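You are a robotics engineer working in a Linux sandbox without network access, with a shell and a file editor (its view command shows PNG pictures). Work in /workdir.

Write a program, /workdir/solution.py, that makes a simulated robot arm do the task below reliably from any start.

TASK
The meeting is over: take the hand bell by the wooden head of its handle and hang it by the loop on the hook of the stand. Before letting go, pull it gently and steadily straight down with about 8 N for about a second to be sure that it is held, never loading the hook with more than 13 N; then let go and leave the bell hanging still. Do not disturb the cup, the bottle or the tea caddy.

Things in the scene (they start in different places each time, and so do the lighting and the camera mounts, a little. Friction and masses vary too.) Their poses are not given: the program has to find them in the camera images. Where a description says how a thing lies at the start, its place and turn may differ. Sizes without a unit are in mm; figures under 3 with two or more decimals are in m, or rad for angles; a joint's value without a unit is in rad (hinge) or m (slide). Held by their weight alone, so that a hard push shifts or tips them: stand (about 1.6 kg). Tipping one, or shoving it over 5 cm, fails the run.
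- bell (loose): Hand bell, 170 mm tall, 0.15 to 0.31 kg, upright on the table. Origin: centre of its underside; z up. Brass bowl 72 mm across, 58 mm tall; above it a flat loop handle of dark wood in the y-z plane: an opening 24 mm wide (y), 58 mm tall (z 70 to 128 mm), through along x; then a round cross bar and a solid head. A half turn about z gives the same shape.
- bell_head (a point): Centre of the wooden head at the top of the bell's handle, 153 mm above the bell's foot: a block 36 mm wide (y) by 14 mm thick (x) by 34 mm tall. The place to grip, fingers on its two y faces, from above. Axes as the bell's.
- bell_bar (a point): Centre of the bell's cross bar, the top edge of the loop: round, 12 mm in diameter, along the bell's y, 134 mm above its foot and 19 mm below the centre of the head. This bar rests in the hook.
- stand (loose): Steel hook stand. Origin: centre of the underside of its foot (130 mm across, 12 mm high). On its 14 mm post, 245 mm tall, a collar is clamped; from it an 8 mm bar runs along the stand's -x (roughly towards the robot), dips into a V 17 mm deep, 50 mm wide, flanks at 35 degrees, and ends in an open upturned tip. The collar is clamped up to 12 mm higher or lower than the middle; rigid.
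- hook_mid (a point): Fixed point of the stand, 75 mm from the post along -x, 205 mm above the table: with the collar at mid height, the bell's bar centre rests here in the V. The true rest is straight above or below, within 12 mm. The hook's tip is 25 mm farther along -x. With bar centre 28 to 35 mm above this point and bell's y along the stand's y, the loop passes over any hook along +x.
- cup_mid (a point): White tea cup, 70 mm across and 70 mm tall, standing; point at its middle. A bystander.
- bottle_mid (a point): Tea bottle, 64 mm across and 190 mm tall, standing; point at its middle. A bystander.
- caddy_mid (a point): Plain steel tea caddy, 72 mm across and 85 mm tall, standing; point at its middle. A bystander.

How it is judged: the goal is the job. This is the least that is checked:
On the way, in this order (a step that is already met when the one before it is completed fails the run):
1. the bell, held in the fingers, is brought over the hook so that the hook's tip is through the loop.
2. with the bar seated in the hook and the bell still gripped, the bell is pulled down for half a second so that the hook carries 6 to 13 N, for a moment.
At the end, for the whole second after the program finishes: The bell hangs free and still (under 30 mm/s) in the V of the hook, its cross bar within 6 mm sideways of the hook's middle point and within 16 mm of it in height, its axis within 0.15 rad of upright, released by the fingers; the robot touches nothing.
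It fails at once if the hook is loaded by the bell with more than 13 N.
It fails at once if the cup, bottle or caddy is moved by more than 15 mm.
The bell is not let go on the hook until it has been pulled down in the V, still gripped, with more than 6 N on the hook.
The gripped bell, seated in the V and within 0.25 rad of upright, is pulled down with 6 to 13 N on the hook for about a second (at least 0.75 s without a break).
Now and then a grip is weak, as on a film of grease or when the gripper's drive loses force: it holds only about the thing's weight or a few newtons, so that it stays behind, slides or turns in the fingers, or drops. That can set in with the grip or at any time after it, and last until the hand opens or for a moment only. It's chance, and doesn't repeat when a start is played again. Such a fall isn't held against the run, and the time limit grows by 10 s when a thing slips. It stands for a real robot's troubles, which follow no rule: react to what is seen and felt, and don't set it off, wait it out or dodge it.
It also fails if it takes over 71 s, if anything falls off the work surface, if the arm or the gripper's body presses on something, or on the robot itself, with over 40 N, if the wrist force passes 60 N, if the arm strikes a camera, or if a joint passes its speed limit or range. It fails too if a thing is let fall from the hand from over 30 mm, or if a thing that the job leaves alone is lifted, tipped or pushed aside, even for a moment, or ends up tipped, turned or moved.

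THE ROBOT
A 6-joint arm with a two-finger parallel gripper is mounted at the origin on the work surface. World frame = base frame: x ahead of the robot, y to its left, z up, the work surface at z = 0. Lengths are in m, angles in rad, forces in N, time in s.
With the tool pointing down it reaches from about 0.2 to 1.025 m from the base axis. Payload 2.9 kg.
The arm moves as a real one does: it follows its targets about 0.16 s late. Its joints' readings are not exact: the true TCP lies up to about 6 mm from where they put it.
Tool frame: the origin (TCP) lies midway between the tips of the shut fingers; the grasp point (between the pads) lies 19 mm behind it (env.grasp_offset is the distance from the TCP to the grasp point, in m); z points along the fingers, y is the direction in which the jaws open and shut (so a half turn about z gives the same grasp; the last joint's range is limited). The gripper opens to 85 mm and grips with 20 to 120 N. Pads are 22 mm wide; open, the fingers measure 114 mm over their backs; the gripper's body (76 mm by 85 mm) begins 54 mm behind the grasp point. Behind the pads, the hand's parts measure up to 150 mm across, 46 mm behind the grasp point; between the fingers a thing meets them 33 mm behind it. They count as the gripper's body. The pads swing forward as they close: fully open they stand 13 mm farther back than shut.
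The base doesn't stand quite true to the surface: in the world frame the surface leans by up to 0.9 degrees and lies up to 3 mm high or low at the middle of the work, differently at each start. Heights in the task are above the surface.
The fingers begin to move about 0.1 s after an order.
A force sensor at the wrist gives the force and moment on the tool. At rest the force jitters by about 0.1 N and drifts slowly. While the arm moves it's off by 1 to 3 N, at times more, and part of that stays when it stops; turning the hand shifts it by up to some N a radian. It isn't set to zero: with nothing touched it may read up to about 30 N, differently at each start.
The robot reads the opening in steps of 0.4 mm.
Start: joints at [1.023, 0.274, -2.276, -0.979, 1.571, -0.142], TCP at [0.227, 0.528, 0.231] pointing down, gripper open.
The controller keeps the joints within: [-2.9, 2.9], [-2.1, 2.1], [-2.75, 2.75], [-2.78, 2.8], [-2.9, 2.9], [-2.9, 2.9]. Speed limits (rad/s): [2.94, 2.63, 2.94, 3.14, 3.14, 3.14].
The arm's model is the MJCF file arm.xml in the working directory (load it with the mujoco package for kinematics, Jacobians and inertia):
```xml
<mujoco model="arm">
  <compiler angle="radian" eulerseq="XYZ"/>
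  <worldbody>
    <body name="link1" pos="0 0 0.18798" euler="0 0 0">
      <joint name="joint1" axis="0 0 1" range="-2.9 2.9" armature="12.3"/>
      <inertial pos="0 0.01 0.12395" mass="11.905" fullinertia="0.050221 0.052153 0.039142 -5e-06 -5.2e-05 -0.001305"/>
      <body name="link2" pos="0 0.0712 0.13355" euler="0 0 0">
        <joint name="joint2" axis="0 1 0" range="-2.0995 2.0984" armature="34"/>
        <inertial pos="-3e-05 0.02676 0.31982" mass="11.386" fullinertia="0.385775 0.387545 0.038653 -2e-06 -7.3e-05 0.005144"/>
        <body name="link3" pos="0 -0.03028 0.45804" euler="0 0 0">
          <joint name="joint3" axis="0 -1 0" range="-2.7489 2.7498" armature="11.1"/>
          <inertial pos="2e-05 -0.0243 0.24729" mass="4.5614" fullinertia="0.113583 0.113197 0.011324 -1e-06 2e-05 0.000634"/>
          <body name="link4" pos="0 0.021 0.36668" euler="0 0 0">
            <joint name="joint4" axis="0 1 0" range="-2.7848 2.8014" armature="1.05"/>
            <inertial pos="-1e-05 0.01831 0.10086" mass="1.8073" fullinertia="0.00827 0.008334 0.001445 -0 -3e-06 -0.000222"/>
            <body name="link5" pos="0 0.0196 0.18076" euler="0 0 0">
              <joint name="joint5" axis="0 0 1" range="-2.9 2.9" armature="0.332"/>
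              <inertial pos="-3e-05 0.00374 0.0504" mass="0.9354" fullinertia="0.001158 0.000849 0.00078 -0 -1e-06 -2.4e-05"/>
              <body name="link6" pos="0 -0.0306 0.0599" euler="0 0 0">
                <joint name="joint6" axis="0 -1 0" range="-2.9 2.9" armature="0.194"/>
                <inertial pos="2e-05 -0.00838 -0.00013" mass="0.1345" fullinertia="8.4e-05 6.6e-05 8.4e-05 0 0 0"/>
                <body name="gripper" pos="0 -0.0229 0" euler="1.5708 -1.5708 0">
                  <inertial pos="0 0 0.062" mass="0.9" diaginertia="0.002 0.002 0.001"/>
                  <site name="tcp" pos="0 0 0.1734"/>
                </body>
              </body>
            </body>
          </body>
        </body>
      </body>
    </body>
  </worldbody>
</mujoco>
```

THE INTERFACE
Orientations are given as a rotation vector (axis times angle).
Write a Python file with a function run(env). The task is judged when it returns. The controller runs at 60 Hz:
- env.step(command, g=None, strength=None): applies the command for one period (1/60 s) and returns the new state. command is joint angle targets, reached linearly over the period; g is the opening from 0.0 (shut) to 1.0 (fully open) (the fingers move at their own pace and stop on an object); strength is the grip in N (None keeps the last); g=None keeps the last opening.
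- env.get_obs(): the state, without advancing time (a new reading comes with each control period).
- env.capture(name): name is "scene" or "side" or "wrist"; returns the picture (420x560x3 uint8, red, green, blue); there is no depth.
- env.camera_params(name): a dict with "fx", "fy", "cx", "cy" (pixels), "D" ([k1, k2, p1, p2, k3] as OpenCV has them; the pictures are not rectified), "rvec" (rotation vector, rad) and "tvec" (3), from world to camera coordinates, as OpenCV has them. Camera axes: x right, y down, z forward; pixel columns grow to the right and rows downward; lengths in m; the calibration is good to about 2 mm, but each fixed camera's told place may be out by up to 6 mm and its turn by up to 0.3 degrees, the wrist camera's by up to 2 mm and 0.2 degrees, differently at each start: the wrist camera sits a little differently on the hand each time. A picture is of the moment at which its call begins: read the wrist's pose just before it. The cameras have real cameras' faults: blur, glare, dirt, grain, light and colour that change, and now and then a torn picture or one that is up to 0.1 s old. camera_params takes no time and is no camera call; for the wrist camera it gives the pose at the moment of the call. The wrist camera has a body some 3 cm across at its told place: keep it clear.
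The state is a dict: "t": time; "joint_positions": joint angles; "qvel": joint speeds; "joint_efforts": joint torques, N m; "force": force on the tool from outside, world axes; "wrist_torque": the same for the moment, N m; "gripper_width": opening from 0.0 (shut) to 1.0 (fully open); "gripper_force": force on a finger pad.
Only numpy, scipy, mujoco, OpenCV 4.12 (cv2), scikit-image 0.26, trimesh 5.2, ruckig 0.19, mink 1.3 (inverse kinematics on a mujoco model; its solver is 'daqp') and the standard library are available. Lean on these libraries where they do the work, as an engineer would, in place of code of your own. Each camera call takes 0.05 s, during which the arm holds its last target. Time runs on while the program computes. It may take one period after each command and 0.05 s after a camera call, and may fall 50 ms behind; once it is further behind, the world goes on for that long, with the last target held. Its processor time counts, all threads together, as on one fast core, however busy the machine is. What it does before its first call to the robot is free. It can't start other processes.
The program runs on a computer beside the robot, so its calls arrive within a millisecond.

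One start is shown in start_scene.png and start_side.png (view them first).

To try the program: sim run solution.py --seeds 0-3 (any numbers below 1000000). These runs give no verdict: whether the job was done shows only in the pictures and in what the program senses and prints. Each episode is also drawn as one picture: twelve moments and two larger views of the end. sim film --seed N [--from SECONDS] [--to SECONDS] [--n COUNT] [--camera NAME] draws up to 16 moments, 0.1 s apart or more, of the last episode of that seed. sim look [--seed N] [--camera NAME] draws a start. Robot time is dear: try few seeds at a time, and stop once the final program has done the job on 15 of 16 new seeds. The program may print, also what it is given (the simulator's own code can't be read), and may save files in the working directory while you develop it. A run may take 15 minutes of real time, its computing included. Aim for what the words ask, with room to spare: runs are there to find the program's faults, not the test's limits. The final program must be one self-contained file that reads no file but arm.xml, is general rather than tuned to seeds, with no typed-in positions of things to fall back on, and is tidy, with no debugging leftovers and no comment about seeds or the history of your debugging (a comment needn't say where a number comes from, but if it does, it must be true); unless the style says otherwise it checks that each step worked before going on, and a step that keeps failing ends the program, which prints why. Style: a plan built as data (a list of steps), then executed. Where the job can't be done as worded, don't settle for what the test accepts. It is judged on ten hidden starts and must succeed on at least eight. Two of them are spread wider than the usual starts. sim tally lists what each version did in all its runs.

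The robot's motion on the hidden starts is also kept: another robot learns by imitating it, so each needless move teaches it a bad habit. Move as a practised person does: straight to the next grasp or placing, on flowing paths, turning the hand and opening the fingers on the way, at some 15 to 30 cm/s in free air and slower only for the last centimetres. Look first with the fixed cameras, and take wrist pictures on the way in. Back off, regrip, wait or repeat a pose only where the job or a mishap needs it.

```bash
cd /workdir; ls -la; sim --help; cat arm.xml | head -5; nproc
```

View /workdir/start_scene.png

View /workdir/start_side.png

```text
total 764
drwxr-xr-x  3 agent agent   4096 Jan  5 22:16 .
drwxr-xr-x 23 root  root    4096 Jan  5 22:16 ..
-rw-r--r--  1 agent agent   2091 Jan  1  1970 arm.xml
drwxr-xr-x  2 agent agent   4096 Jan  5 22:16 pics
-rw-r--r--  1 agent agent 511299 Jan  1  1970 start_scene.png
-rw-r--r--  1 agent agent 251684 Jan  1  1970 start_side.png
usage: sim [-h] {run,look,film,tally} ...

positional arguments:
  {run,look,film,tally}

options:
  -h, --help            show this help message and exit
<mujoco model="arm">
  <compiler angle="radian" eulerseq="XYZ"/>
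  <worldbody>
    <body name="link1" pos="0 0 0.18798" euler="0 0 0">
      <joint name="joint1" axis="0 0 1" range="-2.9 2.9" armature="12.3"/>
4
```

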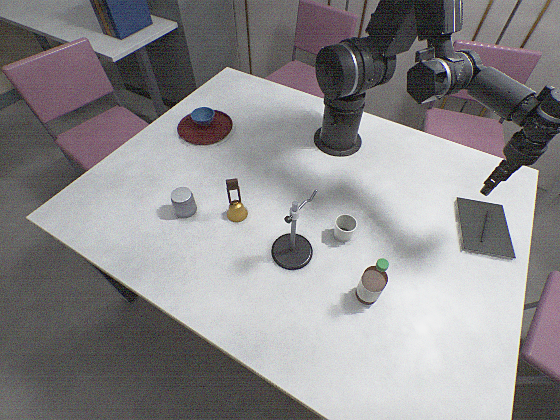

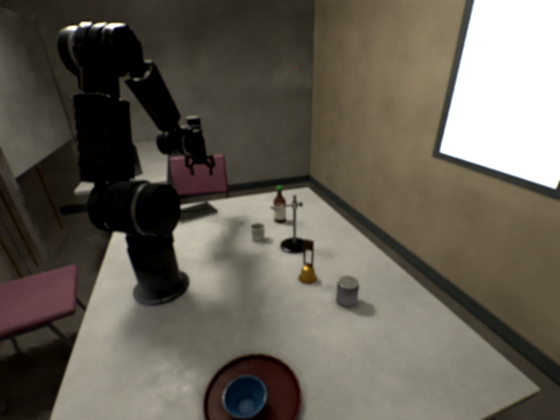

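```bash
cd /workdir; for c in run look film tally; do sim $c --help; done; ls pics; for s in 1 2 3; do sim look --seed $s; done; sim look --seed 1 --camera wrist; ls pics; python -V
```

```text
usage: sim run [-h] [--seeds SEEDS] [--film] program

positional arguments:
  program

options:
  -h, --help     show this help message and exit
  --seeds SEEDS
  --film
usage: sim look [-h] [--seed SEED] [--camera CAMERA]

options:
  -h, --help       show this help message and exit
  --seed SEED
  --camera CAMERA
usage: sim film [-h] [--seed SEED] [--from START] [--to STOP] [--n N]
                [--camera CAMERA]

options:
  -h, --help       show this help message and exit
  --seed SEED
  --from START
  --to STOP
  --n N
  --camera CAMERA
usage: sim tally [-h] [program]

positional arguments:
  program

options:
  -h, --help  show this help message and exit
picture: /workdir/pics/look_1.png
picture: /workdir/pics/look_2.png
picture: /workdir/pics/look_3.png
picture: /workdir/pics/look_4.png
look_1.png
look_2.png
look_3.png
look_4.png
Python 3.13.15
```

View /workdir/pics/look_1.png

View /workdir/pics/look_2.png

View /workdir/pics/look_3.png

View /workdir/pics/look_4.png

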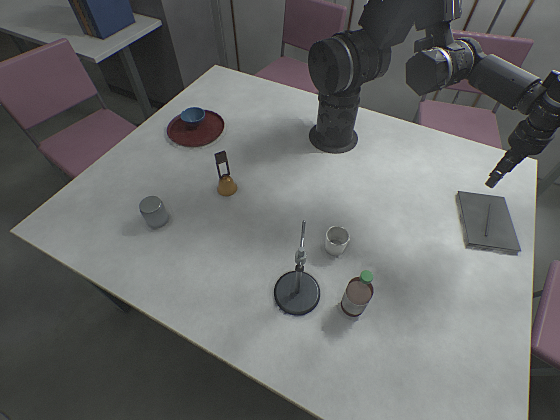

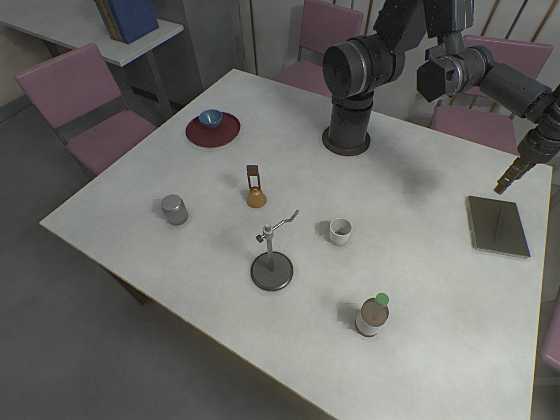

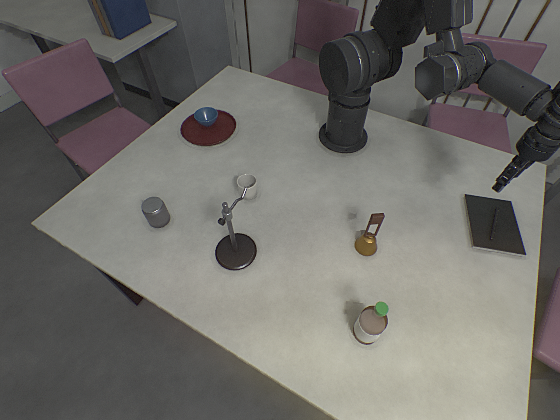

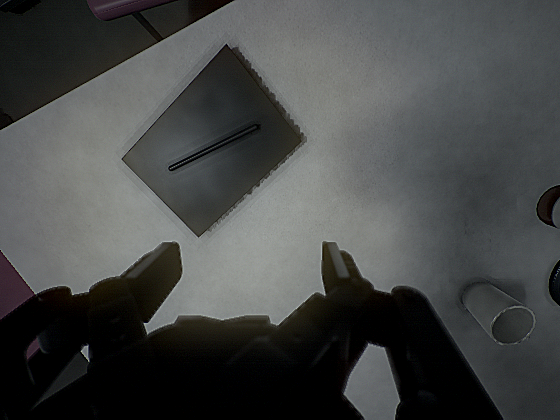

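```bash
cd /workdir; mkdir -p data; cat > probe0.py <<'E'
import numpy as np, pickle, time, os
def run(env):
    d={'obs':env.get_obs()}
    for n in ['scene','side','wrist']:
        d[n]=(env.camera_params(n),[env.capture(n) for _ in range(3)])
    print(env.grasp_offset, d['obs'], [d[n][0] for n in ['scene','side','wrist']])
    pickle.dump(d,open('data/p0_%d.pkl'%(time.time()*1000),'wb'))
E
time sim run probe0.py --seeds 0-1; ls data pics
```

```text
seed 0: ran (1.75 s)
  peaks (forces smoothed over 0.04 s; joint_speed as a share of its limit): {'wrist_N': 0.04, 'joint_speed': 0.0}
  printed:
    0.0187 {'t': 0.0, 'joint_positions': array([ 1.02268154,  0.27428637, -2.27614581, -0.97846207,  1.57080037,
           -0.14235236]), 'qvel': array([ 5.70675875e-04, -3.85110852e-04, -1.06774242e-03, -6.39959144e-04,
           -6.57975442e-04,  6.85783158e-06]), 'joint_efforts': array([-8.61128553e-02, -5.05311903e+01,  1.98325066e+01, -8.55509626e+00,
           -4.61708842e-03,  2.26094316e-03]), 'force': array([  8.75237324,  17.17267967, -28.7866037 ]), 'wrist_torque': array([ 0.41773778, -0.52044166, -0.18263051]), 'gripper_force': 0.0, 'gripper_width': 1.0019672131147541} [{'fx': 320.55625000000003, 'fy': 320.6525, 'cx': 281.67, 'cy': 203.83875, 'D': array([-0.0326 ,  0.03686, -0.00016, -0.00024, -0.01284]), 'rvec': array([ 1.3404243 ,  2.34984578, -0.77188276]), 'tvec': array([ 0.23683397, -0.26246486,  1.32461361])}, {'fx': 290.75, 'fy': 290.75, 'cx': 285.0, 'cy': 228.0, 'D': array([-0.0284,  0.    ,  0.    ,  0.    ,  0.    ]), 'rvec': array([ 2.04818347, -0.36071489,  0.21982994]), 'tvec': array([-0.479997  ,  0.20341013,  1.056843  ])}, {'fx': 237.40499999999997, 'fy': 253.39999999999998, 'cx': 289.33500000000004, 'cy': 200.96, 'D': array([0., 0., 0., 0., 0.]), 'rvec': array([-2.81611015,  0.57835216,  0.08019507]), 'tvec': array([-0.02209334,  0.51898996,  0.53213815])}]
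seed 1: ran (1.75 s)
  peaks (forces smoothed over 0.04 s; joint_speed as a share of its limit): {'wrist_N': 0.02, 'joint_speed': 0.0}
  printed:
    0.0187 {'t': 0.0, 'joint_positions': array([ 1.02271351,  0.27430376, -2.27618746, -0.97848571,  1.57080776,
           -0.14228792]), 'qvel': array([-0.00018483,  0.00017709, -0.00083175, -0.00015497,  0.00103958,
            0.00081829]), 'joint_efforts': array([-5.33113020e-01, -4.96701397e+01,  2.01405772e+01, -8.57332159e+00,
           -3.67673292e-03,  5.23428889e-03]), 'force': array([  2.65416342, -16.12123059,  -7.41627019]), 'wrist_torque': array([-0.17183976,  0.07059809, -0.20342711]), 'gripper_force': 0.0, 'gripper_width': 1.0019672131147541} [{'fx': 320.55625000000003, 'fy': 320.6525, 'cx': 281.67, 'cy': 203.83875, 'D': array([-0.0326 ,  0.03686, -0.00016, -0.00024, -0.01284]), 'rvec': array([ 1.38603354,  2.29104776, -0.78563057]), 'tvec': array([ 0.20772655, -0.27526386,  1.30084264])}, {'fx': 290.75, 'fy': 290.75, 'cx': 285.0, 'cy': 228.0, 'D': array([-0.0284,  0.    ,  0.    ,  0.    ,  0.    ]), 'rvec': array([ 2.0646075 , -0.40661946,  0.18467959]), 'tvec': array([-0.46574308,  0.22784346,  1.05741713])}, {'fx': 237.40499999999997, 'fy': 253.39999999999998, 'cx': 289.33500000000004, 'cy': 200.96, 'D': array([0., 0., 0., 0., 0.]), 'rvec': array([-2.81610949,  0.57834035,  0.08019584]), 'tvec': array([-0.02209294,  0.51898559,  0.53213738])}]
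2 run
data:
p0_1799187578083.pkl
p0_1799187578566.pkl

pics:
look_1.png
look_2.png
look_3.png
look_4.png

real	0m4.004s
user	0m0.027s
sys	0m0.004s
```

```bash
cd /workdir; cat > an0.py <<'E'
import numpy as np, pickle, glob, cv2, mujoco
np.set_printoptions(precision=4,suppress=True)
m=mujoco.MjModel.from_xml_path('arm.xml');dd=mujoco.MjData(m)
rows=[]
for f in sorted(glob.glob('data/p0*')):
    d=pickle.load(open(f,'rb'))
    dd.qpos[:]=d['obs']['joint_positions'];mujoco.mj_kinematics(m,dd)
    p=dd.site_xpos[0];Rt=dd.site_xmat[0].reshape(3,3)
    print(p,Rt)
    for n in ['scene','side','wrist']:
        c=d[n][0];R=cv2.Rodrigues(c['rvec'])[0];C=-R.T@c['tvec'];print(n,C,R[2])
    print(Rt.T@(C-p));print(Rt.T@R.T)
    rows.append(np.hstack([cv2.resize(d['scene'][1][0][140:320,180:400],None,fx=3.5,fy=3.5,interpolation=cv2.INTER_CUBIC),cv2.resize(d['side'][1][0][150:330,200:420],None,fx=3.5,fy=3.5,interpolation=cv2.INTER_CUBIC)]))
cv2.imwrite('v.png',np.vstack(rows)[...,::-1])
E
python an0.py; for s in 4 5 6 7 8 9 10 11 12 13 14 15; do sim look --seed $s >/dev/null; done; python -c "
import cv2,numpy as np
a=[cv2.imread('pics/look_%d.png'%i)[40:400,60:560] for i in range(5,17)]
cv2.imwrite('v2.png',np.vstack([np.hstack(a[i:i+3]) for i in range(0,12,3)]))"
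```

View /workdir/v.png

View /workdir/v2.png

```text
[0.2268 0.528  0.2308] [[ 0.3948  0.9188 -0.0006]
 [ 0.9188 -0.3948 -0.001 ]
 [-0.0012 -0.0002 -1.    ]]
scene [1.0067 0.2778 0.8489] [-0.5535 -0.2774 -0.7853]
side [ 0.1707 -0.9217  0.7129] [ 0.2945  0.812  -0.5039]
wrist [0.2739 0.5817 0.3735] [-0.1064 -0.246  -0.9634]
[ 0.0679  0.0221 -0.1428]
[[ 0.0006 -0.9637 -0.2669]
 [ 1.      0.0007 -0.0005]
 [ 0.0007 -0.2669  0.9637]]
[0.2268 0.528  0.2308] [[ 0.3947  0.9188 -0.0006]
 [ 0.9188 -0.3947 -0.001 ]
 [-0.0012 -0.0002 -1.    ]]
scene [0.9935 0.291  0.8988] [-0.5238 -0.2925 -0.8   ]
side [ 0.1625 -0.9424  0.6886] [ 0.3038  0.8225 -0.4808]
wrist [0.2739 0.5817 0.3735] [-0.1064 -0.246  -0.9634]
[ 0.0678  0.022  -0.1428]
[[ 0.0005 -0.9637 -0.2669]
 [ 1.      0.0007 -0.0005]
 [ 0.0007 -0.2669  0.9637]]
```

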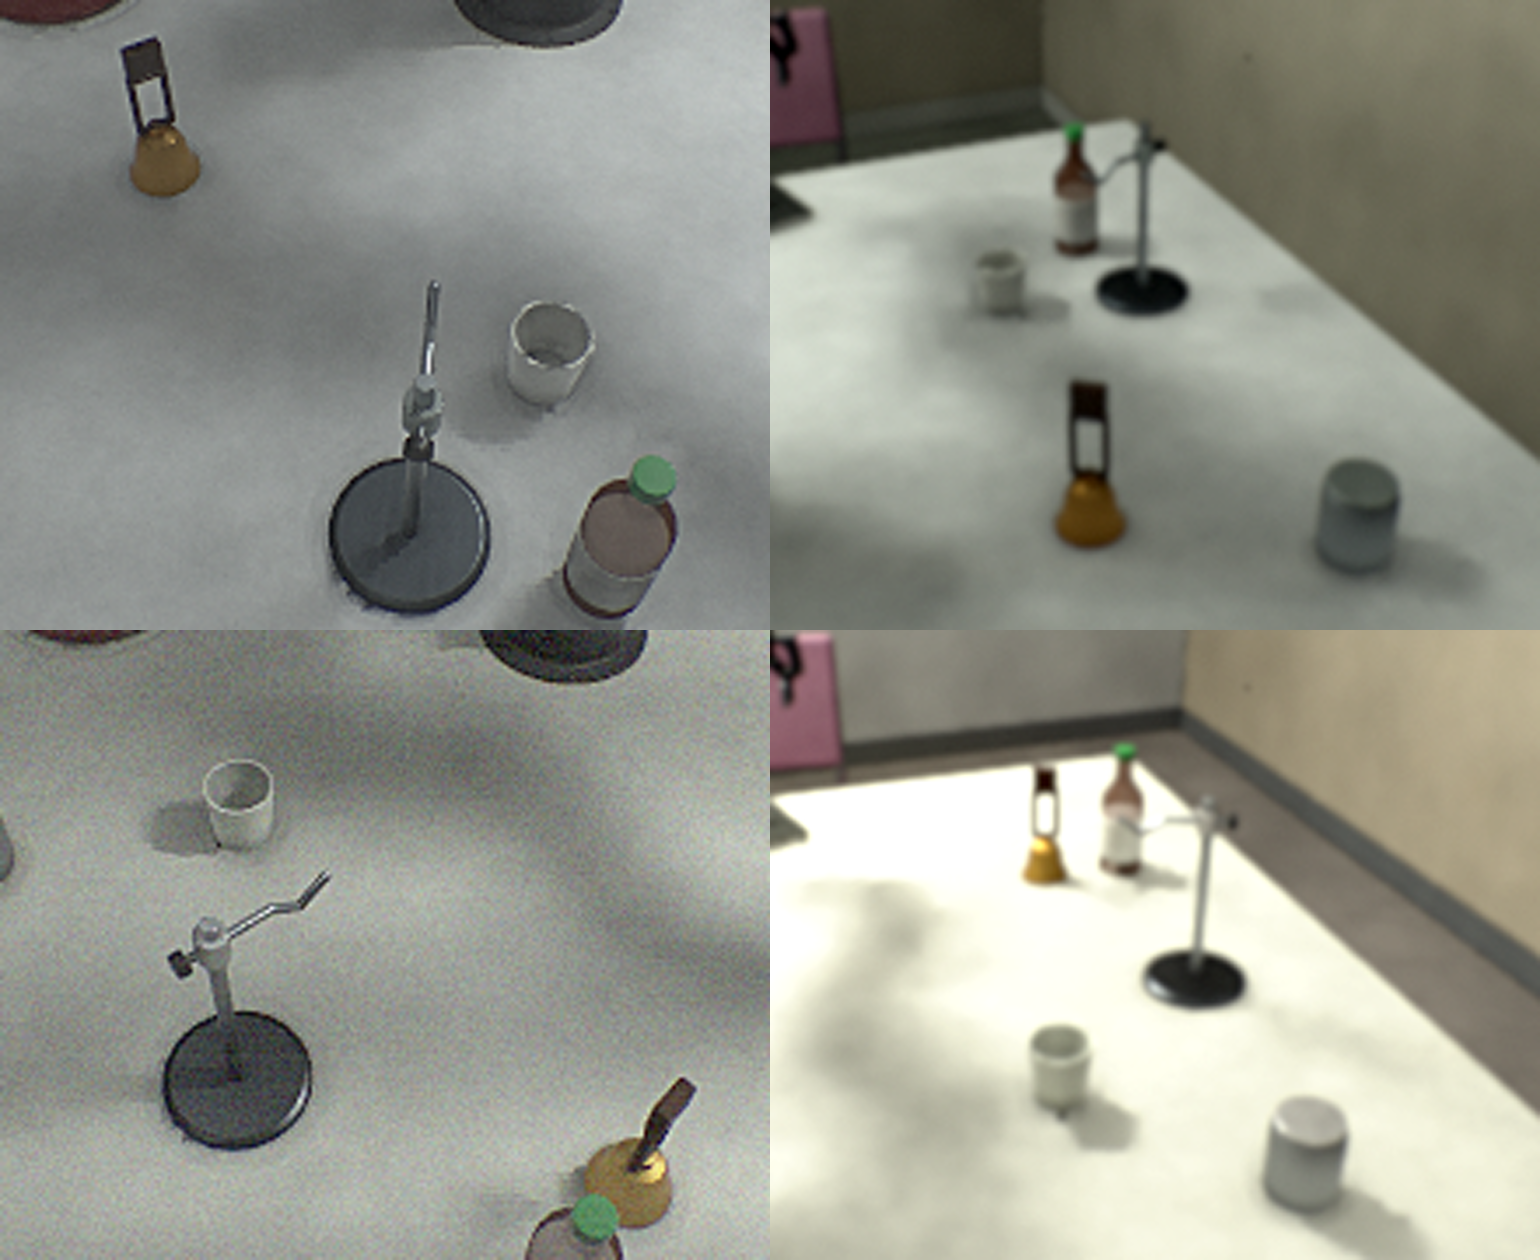

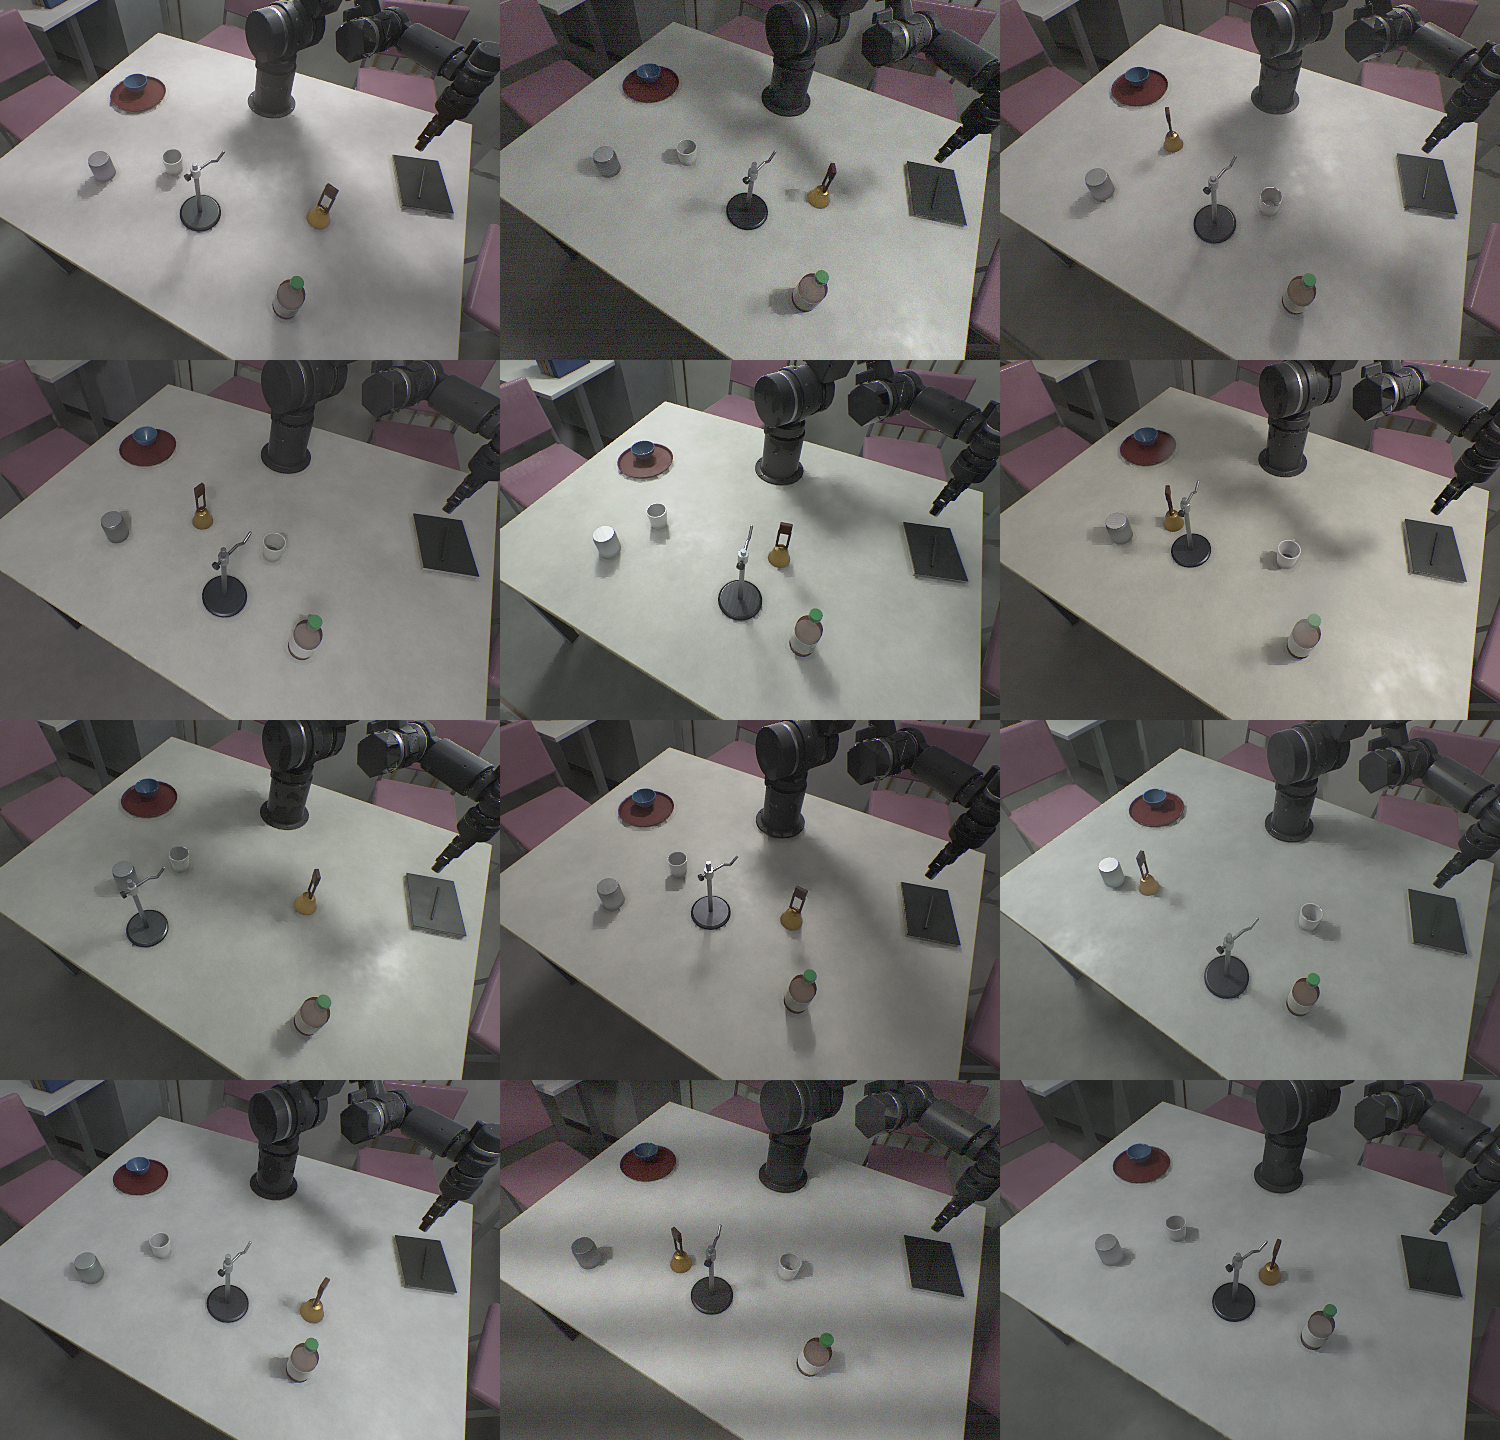

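```bash
cd /workdir; rm data/*; cat > probe0.py <<'E'
import numpy as np, pickle
def run(env):
    d={'obs':env.get_obs()}
    for n in ['scene','side']:
        d[n]=(env.camera_params(n),[env.capture(n) for _ in range(3)])
    pickle.dump(d,open('data/p0_%s.pkl'%open('tag').read().strip(),'wb'))
E
for s in 0 1 2 3 5 6 8 9 10 11 12 14; do printf "%03d" $s > tag; sim run probe0.py --seeds $s | head -1; done
cat > an0.py <<'E'
import numpy as np, pickle, glob, cv2
a=[]
for f in sorted(glob.glob('data/p0*')):
    d=pickle.load(open(f,'rb'))
    a.append(cv2.resize(np.median(d['side'][1],0).astype(np.uint8)[160:340,190:440],None,fx=2,fy=2,interpolation=cv2.INTER_CUBIC))
cv2.imwrite('v.png',np.vstack([np.hstack(a[i:i+3]) for i in range(0,12,3)])[...,::-1])
E
python an0.py
```

View /workdir/v.png

```text
seed 0: ran (1.6 s)
seed 1: ran (1.6 s)
seed 2: ran (1.6 s)
seed 3: ran (1.6 s)
seed 5: ran (1.6 s)
seed 6: ran (1.6 s)
seed 8: ran (1.6 s)
seed 9: ran (1.6 s)
seed 10: ran (1.6 s)
seed 11: ran (1.6 s)
seed 12: ran (1.6 s)
seed 14: ran (1.6 s)
```

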